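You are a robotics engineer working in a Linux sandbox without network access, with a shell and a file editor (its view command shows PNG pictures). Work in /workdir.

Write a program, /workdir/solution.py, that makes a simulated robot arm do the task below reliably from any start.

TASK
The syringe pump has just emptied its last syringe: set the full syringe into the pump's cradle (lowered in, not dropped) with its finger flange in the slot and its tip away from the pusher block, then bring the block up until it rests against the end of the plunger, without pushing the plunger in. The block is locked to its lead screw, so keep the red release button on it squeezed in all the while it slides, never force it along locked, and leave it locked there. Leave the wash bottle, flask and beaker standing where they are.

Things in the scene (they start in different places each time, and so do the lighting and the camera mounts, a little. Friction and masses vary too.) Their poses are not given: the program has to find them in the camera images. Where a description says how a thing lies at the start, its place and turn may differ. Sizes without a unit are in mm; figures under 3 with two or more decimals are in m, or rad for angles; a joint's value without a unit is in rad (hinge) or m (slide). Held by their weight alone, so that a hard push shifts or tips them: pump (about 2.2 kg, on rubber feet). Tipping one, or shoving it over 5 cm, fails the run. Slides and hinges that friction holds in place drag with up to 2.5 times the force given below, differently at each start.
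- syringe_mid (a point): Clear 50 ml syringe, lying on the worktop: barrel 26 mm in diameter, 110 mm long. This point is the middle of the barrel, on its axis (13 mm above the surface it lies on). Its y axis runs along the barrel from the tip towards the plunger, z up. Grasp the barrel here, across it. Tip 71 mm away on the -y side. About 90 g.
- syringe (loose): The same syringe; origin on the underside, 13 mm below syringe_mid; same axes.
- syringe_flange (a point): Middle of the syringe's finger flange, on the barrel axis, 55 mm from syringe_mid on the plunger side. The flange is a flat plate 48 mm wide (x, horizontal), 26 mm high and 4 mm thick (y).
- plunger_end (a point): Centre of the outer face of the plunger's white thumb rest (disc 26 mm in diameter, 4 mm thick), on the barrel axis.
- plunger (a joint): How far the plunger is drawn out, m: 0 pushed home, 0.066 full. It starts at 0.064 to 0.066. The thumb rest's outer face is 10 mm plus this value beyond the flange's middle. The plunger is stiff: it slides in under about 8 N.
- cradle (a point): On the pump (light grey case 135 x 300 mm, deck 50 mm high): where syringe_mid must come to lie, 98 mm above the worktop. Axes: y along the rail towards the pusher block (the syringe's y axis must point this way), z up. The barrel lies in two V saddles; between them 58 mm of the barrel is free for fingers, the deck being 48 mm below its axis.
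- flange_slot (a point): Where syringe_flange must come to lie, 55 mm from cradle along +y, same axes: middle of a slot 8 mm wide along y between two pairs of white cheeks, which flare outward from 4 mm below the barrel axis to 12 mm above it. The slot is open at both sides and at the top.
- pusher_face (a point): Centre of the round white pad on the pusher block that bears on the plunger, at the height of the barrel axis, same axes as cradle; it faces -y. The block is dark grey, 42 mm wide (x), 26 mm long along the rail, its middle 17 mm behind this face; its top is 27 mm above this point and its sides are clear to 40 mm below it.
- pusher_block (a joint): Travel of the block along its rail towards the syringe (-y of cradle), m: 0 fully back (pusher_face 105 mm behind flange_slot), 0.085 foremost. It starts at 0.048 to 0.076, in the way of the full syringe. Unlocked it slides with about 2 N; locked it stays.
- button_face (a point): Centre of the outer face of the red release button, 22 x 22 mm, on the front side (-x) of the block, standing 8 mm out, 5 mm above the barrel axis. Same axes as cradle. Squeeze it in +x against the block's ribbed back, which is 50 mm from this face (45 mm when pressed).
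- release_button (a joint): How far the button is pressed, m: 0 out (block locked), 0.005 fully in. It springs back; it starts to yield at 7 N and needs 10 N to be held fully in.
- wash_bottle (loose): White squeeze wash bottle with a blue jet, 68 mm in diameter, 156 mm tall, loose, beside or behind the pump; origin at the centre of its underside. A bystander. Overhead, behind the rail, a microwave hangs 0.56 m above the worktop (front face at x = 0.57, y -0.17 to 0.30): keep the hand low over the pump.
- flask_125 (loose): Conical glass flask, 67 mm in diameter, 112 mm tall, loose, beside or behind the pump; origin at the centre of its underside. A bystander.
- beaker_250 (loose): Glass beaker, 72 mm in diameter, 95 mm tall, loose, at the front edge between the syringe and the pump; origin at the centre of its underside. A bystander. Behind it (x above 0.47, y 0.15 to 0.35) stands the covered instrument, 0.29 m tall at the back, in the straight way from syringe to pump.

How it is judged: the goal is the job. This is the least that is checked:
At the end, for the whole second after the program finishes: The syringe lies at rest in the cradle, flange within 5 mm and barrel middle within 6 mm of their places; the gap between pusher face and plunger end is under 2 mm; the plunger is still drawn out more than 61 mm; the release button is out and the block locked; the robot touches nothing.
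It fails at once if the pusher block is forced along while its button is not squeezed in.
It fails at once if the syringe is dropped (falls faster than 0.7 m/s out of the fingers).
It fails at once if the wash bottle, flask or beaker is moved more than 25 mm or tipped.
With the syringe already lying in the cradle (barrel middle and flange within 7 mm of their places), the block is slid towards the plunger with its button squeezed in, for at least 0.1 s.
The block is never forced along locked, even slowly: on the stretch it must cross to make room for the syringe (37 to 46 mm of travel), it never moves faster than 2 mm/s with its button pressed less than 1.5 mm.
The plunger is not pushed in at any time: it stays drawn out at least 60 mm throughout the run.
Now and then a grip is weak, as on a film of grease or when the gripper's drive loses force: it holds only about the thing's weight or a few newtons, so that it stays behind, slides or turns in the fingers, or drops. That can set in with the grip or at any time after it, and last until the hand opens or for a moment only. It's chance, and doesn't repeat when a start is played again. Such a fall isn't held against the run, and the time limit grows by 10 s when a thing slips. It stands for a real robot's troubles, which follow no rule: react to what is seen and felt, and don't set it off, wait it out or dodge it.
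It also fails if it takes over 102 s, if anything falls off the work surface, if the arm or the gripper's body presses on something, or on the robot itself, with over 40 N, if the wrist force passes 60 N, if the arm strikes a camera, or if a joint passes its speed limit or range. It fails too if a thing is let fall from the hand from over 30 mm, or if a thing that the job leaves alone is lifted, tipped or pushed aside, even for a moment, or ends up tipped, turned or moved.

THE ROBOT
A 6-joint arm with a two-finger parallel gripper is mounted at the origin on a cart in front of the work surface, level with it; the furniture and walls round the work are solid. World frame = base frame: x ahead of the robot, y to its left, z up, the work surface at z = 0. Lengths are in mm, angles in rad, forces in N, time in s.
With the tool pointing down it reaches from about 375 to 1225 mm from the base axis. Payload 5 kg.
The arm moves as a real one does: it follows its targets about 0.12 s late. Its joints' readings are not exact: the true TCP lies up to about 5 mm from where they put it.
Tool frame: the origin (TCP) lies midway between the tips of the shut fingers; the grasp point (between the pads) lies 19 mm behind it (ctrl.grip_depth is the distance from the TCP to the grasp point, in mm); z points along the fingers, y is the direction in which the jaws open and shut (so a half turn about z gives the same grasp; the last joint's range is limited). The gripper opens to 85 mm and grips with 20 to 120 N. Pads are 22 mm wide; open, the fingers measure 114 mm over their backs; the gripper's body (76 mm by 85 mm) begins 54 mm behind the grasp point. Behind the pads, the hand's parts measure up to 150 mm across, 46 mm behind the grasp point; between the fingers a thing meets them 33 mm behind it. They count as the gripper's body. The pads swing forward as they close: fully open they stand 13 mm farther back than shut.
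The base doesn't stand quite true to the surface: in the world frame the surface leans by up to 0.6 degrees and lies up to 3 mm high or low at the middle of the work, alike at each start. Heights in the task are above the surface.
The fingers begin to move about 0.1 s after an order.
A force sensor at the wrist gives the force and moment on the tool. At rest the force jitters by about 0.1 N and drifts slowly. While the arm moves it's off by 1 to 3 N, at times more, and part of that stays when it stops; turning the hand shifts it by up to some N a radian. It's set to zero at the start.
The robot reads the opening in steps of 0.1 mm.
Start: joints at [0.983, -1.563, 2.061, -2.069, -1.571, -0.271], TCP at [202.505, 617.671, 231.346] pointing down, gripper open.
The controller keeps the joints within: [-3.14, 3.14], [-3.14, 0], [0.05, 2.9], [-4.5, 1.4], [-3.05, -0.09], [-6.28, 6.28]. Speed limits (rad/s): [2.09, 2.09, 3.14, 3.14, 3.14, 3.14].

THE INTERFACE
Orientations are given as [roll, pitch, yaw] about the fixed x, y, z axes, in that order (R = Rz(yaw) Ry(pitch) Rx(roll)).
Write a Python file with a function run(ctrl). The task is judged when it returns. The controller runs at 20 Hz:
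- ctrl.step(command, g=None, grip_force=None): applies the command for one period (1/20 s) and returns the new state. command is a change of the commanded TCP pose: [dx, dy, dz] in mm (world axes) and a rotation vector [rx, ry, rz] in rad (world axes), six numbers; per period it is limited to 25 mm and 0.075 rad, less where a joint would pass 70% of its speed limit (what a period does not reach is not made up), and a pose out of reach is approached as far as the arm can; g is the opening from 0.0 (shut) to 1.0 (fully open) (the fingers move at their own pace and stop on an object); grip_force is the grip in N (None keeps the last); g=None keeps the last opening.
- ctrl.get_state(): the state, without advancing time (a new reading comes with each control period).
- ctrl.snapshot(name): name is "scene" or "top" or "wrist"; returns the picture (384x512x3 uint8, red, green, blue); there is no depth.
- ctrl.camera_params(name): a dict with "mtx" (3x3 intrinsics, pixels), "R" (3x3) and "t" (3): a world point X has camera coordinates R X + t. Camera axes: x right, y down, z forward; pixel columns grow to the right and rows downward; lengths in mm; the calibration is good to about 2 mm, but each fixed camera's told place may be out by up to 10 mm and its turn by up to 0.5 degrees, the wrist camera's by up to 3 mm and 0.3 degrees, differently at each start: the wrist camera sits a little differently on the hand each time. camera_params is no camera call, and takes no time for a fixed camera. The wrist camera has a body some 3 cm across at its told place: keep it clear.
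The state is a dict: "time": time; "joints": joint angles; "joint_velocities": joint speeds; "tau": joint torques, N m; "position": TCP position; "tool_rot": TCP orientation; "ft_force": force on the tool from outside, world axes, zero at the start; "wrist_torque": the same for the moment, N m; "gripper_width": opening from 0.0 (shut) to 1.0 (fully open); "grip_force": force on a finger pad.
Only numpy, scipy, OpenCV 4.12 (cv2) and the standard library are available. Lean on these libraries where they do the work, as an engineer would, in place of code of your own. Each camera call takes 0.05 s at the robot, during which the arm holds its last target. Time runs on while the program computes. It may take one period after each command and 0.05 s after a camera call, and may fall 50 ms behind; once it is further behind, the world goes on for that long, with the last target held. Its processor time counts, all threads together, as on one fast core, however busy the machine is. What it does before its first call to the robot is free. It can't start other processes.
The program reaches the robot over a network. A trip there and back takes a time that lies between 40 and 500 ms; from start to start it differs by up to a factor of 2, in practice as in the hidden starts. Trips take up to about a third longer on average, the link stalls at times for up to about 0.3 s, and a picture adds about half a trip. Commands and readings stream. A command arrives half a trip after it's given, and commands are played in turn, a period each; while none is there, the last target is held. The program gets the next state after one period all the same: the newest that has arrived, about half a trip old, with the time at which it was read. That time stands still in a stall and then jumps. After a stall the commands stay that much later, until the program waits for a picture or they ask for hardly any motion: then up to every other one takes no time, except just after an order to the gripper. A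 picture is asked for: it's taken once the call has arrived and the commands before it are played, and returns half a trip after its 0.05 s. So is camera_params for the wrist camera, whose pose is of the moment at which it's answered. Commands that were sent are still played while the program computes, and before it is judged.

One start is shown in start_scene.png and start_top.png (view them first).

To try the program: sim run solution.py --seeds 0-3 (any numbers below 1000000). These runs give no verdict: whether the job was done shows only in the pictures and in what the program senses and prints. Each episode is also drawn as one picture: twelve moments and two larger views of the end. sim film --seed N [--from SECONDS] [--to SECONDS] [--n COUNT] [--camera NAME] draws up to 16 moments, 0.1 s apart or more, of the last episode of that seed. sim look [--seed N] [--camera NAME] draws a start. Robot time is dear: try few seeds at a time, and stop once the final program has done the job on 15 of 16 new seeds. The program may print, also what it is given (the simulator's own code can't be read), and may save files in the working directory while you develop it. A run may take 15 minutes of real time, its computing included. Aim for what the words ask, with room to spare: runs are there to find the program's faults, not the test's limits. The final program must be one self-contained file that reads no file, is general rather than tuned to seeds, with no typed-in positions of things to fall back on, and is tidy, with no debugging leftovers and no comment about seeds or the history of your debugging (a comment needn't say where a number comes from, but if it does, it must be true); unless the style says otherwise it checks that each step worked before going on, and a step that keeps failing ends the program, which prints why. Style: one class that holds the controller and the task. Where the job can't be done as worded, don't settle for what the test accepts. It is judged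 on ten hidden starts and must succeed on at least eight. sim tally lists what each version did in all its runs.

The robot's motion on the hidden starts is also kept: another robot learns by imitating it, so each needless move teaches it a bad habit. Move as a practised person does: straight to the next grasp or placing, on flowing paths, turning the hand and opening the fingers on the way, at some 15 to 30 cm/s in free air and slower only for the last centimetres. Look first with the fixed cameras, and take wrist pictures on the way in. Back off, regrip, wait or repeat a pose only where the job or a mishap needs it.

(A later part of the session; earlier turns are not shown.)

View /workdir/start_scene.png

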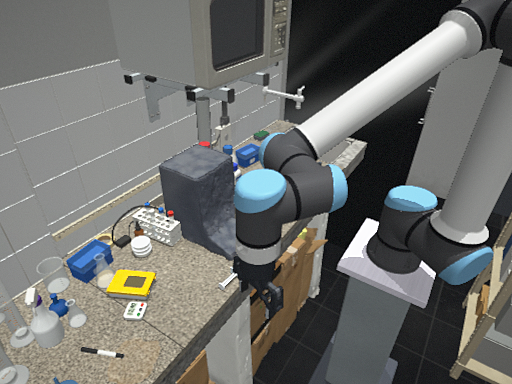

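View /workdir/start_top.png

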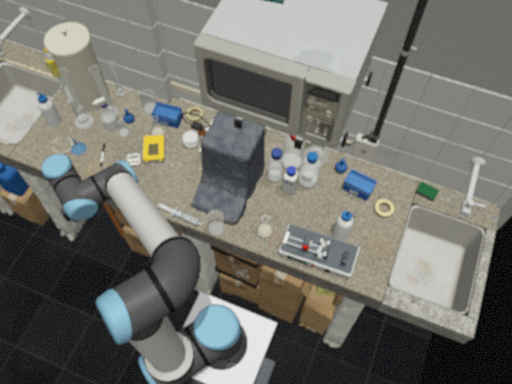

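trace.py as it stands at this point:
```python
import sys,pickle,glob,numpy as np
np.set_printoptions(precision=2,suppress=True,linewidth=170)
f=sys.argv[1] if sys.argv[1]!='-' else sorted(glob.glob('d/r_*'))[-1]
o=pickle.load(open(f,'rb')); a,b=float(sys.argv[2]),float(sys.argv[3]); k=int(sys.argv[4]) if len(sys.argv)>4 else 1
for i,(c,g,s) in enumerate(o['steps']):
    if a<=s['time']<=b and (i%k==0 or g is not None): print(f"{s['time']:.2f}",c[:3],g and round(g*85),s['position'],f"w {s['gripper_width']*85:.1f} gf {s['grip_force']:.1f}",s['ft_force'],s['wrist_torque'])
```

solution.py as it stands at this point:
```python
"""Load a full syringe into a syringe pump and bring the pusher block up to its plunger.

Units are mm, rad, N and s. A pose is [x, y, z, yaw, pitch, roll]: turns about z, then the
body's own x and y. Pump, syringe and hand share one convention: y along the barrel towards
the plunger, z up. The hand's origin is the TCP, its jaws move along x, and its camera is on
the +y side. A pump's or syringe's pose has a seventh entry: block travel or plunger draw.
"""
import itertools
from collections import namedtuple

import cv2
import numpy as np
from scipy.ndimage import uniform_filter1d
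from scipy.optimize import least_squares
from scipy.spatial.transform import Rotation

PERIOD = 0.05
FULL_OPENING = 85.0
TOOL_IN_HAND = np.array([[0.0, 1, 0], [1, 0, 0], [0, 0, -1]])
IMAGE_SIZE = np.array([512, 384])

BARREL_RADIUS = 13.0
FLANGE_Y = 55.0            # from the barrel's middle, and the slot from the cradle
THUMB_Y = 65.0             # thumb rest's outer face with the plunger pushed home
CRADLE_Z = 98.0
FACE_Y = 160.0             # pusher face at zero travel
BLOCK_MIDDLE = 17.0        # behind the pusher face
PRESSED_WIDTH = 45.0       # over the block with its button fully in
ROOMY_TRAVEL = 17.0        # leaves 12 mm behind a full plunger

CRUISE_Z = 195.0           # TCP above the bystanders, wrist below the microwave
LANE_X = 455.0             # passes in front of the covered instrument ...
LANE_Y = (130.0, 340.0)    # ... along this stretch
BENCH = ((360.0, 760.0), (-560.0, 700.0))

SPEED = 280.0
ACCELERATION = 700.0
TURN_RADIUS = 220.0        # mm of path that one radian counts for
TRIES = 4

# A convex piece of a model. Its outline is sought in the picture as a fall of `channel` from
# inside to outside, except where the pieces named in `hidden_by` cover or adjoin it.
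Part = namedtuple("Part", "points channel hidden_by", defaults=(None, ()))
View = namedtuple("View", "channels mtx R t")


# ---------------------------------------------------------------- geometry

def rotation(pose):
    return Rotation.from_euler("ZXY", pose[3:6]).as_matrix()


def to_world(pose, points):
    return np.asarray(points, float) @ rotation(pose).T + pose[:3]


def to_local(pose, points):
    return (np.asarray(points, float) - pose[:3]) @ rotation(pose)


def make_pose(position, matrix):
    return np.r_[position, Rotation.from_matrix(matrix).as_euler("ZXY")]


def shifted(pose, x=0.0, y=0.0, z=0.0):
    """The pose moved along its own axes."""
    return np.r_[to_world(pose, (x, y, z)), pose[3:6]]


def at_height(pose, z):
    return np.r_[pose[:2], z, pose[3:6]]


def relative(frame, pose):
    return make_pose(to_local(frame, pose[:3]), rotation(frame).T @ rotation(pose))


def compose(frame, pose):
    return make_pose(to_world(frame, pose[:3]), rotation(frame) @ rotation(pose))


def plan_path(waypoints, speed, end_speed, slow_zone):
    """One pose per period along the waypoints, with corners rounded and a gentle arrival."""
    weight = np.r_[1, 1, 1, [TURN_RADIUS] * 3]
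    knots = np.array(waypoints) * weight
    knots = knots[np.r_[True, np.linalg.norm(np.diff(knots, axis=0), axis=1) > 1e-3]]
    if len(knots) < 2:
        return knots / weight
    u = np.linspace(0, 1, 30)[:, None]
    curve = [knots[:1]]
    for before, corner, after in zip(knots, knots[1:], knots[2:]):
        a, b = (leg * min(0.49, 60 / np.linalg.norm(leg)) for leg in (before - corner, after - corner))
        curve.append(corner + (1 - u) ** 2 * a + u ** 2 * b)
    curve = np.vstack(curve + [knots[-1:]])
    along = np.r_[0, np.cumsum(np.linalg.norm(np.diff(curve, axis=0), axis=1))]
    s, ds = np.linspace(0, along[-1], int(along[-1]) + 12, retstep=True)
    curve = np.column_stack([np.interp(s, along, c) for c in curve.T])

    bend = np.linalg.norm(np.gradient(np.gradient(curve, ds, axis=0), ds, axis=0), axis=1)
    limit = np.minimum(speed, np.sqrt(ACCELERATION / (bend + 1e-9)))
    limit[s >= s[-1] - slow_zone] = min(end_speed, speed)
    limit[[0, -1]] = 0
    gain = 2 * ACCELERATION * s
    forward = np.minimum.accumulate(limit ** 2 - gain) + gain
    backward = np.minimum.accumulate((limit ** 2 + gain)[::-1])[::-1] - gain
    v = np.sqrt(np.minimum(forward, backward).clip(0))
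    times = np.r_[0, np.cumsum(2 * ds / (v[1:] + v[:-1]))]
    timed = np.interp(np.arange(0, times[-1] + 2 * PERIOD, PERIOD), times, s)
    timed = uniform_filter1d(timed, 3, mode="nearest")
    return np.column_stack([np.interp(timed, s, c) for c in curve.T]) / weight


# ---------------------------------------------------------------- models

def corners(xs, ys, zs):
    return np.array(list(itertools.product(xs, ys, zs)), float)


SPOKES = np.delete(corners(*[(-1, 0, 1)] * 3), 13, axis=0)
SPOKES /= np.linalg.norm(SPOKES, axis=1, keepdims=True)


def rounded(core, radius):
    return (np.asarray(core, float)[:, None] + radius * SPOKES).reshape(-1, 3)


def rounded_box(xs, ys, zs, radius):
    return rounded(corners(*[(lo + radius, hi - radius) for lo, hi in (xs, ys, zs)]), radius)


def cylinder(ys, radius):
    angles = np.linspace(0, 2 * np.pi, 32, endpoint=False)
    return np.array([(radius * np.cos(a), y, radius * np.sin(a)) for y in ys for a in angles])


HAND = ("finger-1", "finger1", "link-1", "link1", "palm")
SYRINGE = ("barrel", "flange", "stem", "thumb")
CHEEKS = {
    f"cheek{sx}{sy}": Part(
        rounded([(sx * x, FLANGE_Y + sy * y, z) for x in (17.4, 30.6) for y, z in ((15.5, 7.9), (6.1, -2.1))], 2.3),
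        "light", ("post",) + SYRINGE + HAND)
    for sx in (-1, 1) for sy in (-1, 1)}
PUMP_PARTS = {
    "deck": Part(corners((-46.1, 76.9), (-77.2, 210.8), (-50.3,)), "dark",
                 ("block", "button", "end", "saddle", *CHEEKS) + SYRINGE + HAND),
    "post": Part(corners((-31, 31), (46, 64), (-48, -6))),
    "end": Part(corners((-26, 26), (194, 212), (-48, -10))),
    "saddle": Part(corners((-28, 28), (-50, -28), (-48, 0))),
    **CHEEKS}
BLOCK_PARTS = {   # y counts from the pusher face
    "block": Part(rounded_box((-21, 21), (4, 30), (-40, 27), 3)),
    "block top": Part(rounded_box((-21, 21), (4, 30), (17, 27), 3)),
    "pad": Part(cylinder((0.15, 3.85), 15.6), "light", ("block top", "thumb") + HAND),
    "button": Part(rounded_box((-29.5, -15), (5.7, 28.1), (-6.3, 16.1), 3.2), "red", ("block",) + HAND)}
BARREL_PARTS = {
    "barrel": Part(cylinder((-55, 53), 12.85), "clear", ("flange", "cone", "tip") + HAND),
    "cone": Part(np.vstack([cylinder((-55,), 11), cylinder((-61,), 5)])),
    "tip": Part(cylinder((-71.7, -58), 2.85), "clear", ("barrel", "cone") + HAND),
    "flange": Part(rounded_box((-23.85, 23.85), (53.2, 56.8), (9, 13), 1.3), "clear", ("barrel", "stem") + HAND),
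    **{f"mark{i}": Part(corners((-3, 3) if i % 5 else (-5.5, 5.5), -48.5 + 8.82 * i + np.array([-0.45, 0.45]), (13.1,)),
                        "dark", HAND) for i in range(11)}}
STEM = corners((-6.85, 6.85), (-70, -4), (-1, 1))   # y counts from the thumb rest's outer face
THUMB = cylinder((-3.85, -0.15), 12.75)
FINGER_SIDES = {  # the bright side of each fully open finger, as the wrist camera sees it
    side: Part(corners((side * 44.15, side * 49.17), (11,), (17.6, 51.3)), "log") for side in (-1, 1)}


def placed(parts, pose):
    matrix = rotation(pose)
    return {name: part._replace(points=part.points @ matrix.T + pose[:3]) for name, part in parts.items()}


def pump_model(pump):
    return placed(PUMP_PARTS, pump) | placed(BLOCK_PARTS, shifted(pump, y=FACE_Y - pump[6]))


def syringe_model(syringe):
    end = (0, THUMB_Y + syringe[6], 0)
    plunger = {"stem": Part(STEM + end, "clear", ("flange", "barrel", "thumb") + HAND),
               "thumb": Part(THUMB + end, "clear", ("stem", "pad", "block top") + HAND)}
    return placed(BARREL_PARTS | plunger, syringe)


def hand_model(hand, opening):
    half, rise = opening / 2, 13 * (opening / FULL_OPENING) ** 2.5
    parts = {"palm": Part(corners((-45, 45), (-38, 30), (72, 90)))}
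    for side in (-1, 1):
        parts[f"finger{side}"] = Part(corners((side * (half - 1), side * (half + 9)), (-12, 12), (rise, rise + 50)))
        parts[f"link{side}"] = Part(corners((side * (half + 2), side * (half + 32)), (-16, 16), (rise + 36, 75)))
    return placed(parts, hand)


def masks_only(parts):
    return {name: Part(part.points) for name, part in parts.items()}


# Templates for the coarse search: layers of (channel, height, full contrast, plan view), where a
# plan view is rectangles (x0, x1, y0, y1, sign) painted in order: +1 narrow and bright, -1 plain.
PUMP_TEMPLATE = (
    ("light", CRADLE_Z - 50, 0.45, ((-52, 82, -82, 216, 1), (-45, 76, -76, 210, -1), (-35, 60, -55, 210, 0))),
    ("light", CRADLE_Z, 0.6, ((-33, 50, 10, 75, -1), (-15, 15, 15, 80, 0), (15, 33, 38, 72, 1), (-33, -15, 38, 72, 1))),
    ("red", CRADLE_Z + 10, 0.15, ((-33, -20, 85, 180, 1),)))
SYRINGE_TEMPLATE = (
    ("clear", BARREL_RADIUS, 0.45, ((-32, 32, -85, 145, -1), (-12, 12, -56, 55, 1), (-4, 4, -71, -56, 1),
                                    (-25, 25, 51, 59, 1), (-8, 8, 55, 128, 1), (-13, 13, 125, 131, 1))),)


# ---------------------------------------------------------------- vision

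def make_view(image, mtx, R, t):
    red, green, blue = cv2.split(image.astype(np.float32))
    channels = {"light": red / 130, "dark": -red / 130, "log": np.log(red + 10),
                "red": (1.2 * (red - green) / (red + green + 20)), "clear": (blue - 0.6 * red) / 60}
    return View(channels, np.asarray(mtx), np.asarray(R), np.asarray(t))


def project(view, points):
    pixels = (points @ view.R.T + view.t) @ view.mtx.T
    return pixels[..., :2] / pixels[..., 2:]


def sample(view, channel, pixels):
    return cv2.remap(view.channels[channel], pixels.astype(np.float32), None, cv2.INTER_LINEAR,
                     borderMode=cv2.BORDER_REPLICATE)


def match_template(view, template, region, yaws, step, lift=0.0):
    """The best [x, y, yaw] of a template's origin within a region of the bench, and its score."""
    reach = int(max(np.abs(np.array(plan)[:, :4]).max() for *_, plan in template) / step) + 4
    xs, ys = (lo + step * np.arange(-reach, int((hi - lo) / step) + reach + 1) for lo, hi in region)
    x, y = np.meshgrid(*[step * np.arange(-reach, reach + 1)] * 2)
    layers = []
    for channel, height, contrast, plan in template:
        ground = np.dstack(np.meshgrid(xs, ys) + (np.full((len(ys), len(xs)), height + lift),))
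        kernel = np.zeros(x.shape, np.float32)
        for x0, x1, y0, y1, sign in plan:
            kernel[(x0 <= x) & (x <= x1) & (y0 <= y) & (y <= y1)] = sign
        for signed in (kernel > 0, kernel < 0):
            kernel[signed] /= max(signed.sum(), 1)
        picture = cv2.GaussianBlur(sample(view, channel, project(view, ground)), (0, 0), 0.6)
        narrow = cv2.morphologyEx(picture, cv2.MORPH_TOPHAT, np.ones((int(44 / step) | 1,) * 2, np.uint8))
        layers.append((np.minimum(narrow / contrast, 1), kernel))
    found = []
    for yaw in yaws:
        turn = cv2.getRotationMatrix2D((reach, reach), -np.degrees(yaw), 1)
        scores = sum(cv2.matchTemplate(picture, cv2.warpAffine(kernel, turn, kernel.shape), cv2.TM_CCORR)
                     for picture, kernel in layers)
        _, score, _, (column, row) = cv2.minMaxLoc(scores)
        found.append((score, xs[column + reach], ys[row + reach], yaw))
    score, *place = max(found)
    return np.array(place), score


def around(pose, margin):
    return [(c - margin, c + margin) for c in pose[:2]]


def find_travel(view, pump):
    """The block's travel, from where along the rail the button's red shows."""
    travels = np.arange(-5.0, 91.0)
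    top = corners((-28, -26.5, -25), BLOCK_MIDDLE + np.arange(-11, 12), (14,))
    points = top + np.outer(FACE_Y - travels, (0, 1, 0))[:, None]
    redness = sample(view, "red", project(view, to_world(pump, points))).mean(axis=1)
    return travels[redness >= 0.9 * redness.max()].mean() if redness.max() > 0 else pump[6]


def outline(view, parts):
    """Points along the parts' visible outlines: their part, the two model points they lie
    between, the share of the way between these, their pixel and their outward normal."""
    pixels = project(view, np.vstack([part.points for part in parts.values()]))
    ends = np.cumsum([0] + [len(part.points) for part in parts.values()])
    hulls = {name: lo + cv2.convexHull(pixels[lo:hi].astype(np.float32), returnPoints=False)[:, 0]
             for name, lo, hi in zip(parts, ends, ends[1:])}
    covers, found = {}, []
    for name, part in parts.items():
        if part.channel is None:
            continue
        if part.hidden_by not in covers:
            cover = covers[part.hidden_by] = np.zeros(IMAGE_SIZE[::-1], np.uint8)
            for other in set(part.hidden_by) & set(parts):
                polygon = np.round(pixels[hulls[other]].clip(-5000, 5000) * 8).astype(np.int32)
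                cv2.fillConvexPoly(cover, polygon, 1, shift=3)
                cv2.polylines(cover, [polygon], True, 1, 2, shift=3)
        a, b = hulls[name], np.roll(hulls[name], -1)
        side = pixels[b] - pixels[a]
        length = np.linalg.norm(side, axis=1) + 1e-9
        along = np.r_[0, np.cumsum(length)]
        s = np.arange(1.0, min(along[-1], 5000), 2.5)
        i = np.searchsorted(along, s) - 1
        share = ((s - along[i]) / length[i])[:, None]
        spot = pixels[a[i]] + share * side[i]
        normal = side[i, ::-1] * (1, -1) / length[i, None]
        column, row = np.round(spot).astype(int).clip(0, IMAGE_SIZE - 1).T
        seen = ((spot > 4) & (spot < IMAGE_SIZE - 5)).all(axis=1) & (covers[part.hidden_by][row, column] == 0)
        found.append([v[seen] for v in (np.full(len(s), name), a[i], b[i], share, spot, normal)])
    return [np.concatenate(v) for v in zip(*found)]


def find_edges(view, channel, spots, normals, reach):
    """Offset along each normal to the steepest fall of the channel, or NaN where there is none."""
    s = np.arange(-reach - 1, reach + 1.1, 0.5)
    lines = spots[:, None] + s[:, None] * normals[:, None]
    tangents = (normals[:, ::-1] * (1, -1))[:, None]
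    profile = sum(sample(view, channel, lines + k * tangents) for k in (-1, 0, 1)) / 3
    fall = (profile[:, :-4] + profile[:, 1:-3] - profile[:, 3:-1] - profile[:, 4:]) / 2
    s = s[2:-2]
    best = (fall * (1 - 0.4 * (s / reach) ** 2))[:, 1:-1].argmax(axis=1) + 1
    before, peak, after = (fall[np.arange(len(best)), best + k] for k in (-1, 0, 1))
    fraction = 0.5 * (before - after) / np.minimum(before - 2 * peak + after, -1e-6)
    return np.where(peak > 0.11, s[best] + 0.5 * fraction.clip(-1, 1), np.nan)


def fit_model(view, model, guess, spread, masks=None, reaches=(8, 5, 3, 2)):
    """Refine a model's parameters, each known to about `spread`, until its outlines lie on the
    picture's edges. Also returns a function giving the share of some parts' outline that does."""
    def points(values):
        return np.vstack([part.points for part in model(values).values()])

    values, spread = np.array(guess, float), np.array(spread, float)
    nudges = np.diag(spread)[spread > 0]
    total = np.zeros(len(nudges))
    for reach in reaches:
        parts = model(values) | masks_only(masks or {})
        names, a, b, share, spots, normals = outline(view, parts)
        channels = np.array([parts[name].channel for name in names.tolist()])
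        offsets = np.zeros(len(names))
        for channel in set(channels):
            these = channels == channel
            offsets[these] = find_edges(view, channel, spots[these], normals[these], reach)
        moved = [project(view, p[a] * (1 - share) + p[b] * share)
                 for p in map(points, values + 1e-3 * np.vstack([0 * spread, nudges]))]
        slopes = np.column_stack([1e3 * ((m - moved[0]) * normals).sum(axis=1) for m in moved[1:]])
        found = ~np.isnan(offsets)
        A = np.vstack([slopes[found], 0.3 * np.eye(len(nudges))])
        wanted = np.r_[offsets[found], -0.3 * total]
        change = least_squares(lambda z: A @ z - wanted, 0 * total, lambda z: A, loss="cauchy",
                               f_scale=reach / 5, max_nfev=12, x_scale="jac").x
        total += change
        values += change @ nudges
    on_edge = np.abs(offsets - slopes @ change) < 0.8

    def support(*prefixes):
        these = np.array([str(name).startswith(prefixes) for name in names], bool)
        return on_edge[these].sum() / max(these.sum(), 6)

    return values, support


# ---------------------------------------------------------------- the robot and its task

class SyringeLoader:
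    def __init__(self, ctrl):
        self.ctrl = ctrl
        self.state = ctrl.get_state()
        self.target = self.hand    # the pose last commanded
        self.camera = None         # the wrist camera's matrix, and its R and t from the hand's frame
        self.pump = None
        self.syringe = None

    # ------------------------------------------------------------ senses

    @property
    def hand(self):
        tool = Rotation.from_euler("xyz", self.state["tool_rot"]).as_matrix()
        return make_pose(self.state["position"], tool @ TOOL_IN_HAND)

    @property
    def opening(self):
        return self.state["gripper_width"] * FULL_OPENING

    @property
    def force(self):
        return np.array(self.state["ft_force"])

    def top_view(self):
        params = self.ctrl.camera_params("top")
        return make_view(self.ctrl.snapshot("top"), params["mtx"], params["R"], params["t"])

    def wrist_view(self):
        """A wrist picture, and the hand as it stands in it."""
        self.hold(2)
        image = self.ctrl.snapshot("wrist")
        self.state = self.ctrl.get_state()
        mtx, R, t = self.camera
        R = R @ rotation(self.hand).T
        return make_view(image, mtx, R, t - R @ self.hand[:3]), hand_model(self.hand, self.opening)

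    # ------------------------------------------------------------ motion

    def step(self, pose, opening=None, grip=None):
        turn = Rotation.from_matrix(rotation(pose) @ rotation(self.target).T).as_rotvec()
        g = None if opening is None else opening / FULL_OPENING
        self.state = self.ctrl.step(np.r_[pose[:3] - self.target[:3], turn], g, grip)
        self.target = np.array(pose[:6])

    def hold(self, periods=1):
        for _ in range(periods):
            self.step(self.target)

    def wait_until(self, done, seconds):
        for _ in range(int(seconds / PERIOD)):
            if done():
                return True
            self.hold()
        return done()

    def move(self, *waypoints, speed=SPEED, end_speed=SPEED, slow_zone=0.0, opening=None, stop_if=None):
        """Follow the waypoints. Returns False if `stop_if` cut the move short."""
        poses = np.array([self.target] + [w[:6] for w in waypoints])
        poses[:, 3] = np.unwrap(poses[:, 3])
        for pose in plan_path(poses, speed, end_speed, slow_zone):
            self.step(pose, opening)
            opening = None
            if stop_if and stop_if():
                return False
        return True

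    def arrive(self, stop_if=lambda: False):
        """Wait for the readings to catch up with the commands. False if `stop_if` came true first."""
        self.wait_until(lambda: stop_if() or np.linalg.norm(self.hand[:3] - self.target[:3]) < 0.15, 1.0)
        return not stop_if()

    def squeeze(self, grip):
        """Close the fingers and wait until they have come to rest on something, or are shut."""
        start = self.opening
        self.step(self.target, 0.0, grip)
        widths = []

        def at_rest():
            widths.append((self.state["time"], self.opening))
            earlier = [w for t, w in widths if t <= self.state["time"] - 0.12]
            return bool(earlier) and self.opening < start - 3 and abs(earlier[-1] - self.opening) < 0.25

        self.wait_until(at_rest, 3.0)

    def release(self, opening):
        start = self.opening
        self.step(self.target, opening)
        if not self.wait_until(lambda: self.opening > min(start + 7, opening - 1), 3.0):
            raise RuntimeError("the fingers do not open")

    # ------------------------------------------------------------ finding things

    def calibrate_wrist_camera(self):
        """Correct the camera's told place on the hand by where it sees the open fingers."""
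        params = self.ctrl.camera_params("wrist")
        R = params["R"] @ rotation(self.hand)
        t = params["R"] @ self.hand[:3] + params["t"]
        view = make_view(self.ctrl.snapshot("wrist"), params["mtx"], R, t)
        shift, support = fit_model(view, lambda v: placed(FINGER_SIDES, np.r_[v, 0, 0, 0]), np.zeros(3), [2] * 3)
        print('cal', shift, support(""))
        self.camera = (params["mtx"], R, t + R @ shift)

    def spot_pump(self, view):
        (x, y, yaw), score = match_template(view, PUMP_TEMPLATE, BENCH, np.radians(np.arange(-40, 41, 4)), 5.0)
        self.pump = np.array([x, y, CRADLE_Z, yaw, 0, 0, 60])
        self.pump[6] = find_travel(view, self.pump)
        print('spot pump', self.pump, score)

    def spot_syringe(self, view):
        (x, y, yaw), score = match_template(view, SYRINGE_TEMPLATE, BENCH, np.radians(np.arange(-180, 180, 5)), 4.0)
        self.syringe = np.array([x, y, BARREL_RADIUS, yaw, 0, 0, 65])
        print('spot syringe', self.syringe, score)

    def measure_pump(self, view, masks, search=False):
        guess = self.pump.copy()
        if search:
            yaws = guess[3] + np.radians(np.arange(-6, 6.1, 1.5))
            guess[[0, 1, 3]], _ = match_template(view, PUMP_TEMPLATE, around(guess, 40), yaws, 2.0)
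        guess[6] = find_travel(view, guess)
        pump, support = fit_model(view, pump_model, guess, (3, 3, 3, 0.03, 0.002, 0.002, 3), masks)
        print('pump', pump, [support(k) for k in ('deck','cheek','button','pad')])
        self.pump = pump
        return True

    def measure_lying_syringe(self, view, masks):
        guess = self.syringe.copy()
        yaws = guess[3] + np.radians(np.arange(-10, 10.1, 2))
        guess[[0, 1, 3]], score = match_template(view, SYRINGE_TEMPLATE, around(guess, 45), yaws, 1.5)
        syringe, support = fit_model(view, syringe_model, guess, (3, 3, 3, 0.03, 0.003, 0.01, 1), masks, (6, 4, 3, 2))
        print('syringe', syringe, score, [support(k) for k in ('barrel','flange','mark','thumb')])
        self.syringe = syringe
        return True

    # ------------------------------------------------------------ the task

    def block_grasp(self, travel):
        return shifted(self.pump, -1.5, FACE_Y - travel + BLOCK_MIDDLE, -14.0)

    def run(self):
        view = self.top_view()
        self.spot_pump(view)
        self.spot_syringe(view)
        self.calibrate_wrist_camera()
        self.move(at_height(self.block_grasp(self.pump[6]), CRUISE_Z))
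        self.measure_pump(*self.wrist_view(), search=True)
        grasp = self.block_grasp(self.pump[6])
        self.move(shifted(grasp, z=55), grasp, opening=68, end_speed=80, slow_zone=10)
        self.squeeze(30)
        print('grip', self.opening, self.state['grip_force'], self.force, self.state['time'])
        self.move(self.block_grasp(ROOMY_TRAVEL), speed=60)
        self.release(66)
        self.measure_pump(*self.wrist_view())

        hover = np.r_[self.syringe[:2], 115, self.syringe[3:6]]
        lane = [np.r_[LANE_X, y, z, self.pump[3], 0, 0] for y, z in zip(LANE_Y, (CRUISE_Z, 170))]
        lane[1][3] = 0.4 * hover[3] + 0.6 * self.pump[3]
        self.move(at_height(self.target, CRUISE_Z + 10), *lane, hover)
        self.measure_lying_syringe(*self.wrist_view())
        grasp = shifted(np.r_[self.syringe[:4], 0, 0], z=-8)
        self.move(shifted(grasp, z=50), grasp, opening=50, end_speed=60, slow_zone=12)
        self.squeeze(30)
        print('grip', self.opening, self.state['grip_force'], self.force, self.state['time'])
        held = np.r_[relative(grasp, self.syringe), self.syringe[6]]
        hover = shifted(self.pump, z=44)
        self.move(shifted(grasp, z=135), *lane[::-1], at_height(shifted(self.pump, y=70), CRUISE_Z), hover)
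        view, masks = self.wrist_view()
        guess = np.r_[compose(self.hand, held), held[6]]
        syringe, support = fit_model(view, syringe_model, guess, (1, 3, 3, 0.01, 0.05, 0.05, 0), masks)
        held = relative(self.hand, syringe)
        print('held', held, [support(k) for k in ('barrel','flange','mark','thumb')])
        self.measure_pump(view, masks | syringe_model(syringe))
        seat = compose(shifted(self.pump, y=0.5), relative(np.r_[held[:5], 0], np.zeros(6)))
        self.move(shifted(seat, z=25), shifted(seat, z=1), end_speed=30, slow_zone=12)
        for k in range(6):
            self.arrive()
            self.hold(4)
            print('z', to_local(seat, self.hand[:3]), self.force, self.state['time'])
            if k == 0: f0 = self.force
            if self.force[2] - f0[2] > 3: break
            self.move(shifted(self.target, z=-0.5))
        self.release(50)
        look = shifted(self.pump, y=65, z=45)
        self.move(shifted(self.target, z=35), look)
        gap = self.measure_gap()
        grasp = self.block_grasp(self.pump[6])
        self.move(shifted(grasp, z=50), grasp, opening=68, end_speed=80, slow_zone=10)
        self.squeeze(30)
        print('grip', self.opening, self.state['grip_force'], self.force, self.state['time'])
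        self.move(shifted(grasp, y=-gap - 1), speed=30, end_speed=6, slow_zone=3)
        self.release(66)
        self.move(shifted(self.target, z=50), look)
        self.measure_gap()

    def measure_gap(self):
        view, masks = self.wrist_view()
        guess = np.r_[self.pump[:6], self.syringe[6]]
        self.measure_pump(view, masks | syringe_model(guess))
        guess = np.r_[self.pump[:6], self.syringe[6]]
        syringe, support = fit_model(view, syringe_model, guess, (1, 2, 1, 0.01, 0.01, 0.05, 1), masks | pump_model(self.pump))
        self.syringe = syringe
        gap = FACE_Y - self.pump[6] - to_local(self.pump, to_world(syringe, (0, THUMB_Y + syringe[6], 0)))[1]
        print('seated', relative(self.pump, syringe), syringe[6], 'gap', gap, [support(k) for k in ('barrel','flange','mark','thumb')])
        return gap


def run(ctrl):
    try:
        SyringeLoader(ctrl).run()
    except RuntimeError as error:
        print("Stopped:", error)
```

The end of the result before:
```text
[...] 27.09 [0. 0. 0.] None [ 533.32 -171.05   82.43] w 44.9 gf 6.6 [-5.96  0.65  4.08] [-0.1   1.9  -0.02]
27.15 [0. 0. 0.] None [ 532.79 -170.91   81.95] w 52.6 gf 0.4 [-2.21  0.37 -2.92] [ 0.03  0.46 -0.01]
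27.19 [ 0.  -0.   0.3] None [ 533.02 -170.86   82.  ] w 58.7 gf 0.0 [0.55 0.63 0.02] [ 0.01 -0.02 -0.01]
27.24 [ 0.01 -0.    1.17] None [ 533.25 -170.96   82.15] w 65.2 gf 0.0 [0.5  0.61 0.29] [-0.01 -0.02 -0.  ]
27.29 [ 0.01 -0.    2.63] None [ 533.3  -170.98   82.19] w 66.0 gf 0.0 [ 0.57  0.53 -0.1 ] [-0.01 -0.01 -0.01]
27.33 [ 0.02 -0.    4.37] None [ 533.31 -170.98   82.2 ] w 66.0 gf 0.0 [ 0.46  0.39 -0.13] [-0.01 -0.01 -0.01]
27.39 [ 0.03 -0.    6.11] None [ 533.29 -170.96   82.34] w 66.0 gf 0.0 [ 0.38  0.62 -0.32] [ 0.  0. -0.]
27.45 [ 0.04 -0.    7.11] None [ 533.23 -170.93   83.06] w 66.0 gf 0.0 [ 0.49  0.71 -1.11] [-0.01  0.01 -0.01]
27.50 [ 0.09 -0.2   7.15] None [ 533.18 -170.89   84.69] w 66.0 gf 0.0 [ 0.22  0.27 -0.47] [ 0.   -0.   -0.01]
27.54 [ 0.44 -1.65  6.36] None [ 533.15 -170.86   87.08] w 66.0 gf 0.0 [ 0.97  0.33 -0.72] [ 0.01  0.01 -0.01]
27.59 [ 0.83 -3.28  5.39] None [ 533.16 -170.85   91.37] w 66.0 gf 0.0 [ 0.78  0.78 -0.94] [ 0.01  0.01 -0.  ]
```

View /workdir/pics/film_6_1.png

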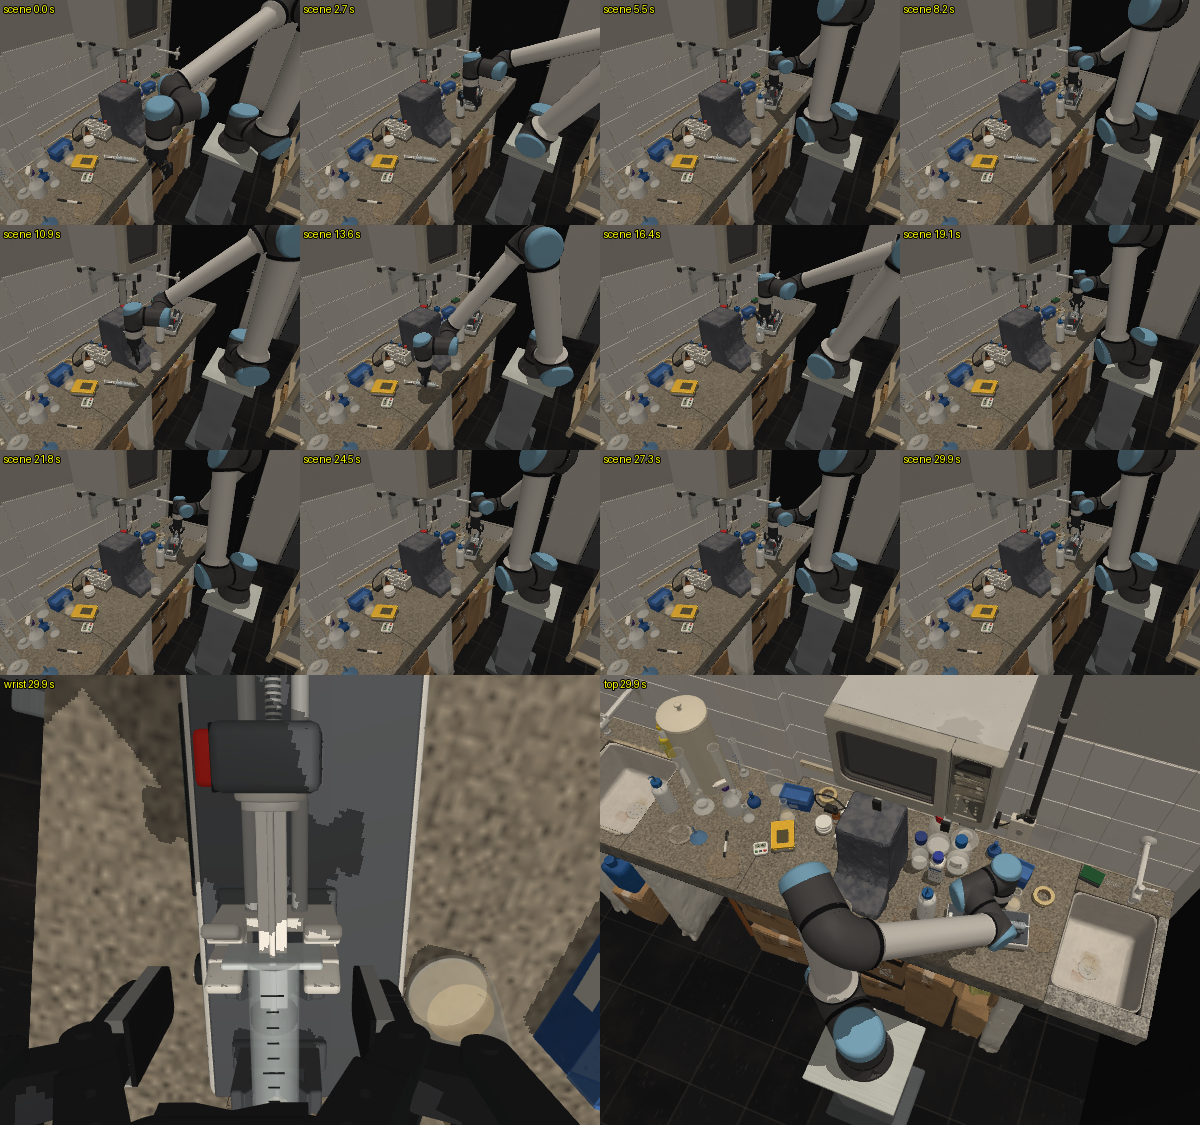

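```bash
cd /workdir; python3 trace.py - 15.3 16.0; python3 - <<'E'
s=open('solution.py').read()
a=s.index("def hand_model"); b=s.index("def masks_only")
s=s[:a]+'''def hand_model(hand, opening):
    half, rise = opening / 2, 13 * (opening / FULL_OPENING) ** 2.5
    parts = {}
    for side in (-1, 1):
        finger = corners((side * half, side * (half + 8)), (-9, 11.5), (rise + 3, rise + 38))
        link = np.vstack([corners((side * (half + 7), side * (half + 13)), (-8, 8), (rise + 14,)),
                          corners((side * (half + 1), side * (half + 42)), (-14, 14), (rise + 46,)),
                          corners((side * (half - 12), side * (half + 42)), (-14, 14), (rise + 65,))])
        parts |= {f"finger{side}": Part(finger), f"link{side}": Part(link)}
    return placed(parts, hand)


'''+s[b:]
s=s.replace(', "link1", "palm")',', "link1")')
open('solution.py','w').write(s)
E
cat > v3.py <<'E'
import pickle,glob
from solution import *
o=pickle.load(open(sorted(glob.glob('d/r_*'))[-1],'rb')); L={}
for F in o['fits'][1:]:
    n,im,st,_=o['pics'][F['pic']]; v=make_view(im,*F['cam']); S=SyringeLoader.__new__(SyringeLoader); S.state=st
    I=cv2.resize(im[...,::-1],None,fx=1.3,fy=1.3)
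    for k,p in hand_model(S.hand,S.opening).items(): cv2.polylines(I,[cv2.convexHull((project(v,p.points)*1.3).round().astype(np.int32))],True,(0,255,0))
    L[F['pic']]=I
L=list(L.values()); cv2.imwrite('a.png',np.vstack([np.hstack(L[i:i+3]) for i in (0,3)]))
E
python3 v3.py
```

View /workdir/a.png

```text
15.32 [ -0.21 -11.76   1.5 ] None [457.69 340.8  168.64] w 24.7 gf 29.5 [-0.29  1.35 -2.47] [ 0.03  0.03 -0.01]
15.35 [ -0.03 -12.06   1.45] None [457.07 333.92 169.77] w 24.7 gf 29.5 [ 0.74 -0.41 -1.03] [ 0.01  0.03 -0.  ]
15.42 [  0.   -12.11   1.44] None [456.1  319.57 171.96] w 24.7 gf 29.5 [ 0.75 -0.29  0.25] [ 0.03  0.03 -0.01]
15.47 [  0.   -12.11   1.44] None [455.58 306.4  173.79] w 24.7 gf 29.5 [ 0.06 -0.38 -0.29] [0.02 0.03 0.01]
15.52 [  0.   -12.11   1.44] None [455.37 296.69 175.05] w 24.7 gf 29.5 [-0.23  1.57 -0.32] [ 0.    0.02 -0.01]
15.53 [  0.   -12.11   1.44] None [455.32 292.74 175.54] w 24.7 gf 29.5 [-0.45  1.09 -0.93] [-0.    0.01 -0.  ]
15.62 [  0.   -12.11   1.44] None [455.2  270.79 178.23] w 24.7 gf 29.5 [-1.1   0.39 -1.35] [-0.02  0.01 -0.  ]
15.67 [  0.   -12.11   1.44] None [455.17 260.99 179.39] w 24.7 gf 29.5 [-0.58 -2.16 -1.97] [-0.46 -0.01  0.  ]
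15.72 [  0.   -12.11   1.44] None [455.2  251.78 180.57] w 24.7 gf 29.5 [-0.05  1.35 -1.88] [ 0.06  0.   -0.  ]
15.78 [  0.   -12.11   1.44] None [455.13 240.58 181.83] w 24.7 gf 29.5 [ 0.45  1.44 -3.28] [ 0.1   0.01 -0.01]
15.82 [  0.11 -12.11   1.39] None [455.07 229.65 183.05] w 24.7 gf 29.5 [ 0.4   1.   -2.12] [ 0.05  0.   -0.01]
15.87 [  0.5  -12.44   1.25] None [455.12 220.02 184.23] w 24.7 gf 29.5 [-0.35 -0.14 -1.06] [ 0.02 -0.   -0.  ]
15.93 [  0.93 -12.77   1.09] None [455.23 206.17 185.97] w 24.7 gf 29.5 [ 1.12  0.45 -0.75] [ 0.   -0.01 -0.01]
15.97 [  1.38 -13.16   0.93] None [455.21 196.15 187.12] w 24.7 gf 29.5 [ 0.08 -0.38 -0.  ] [-0.01  0.01 -0.  ]
```

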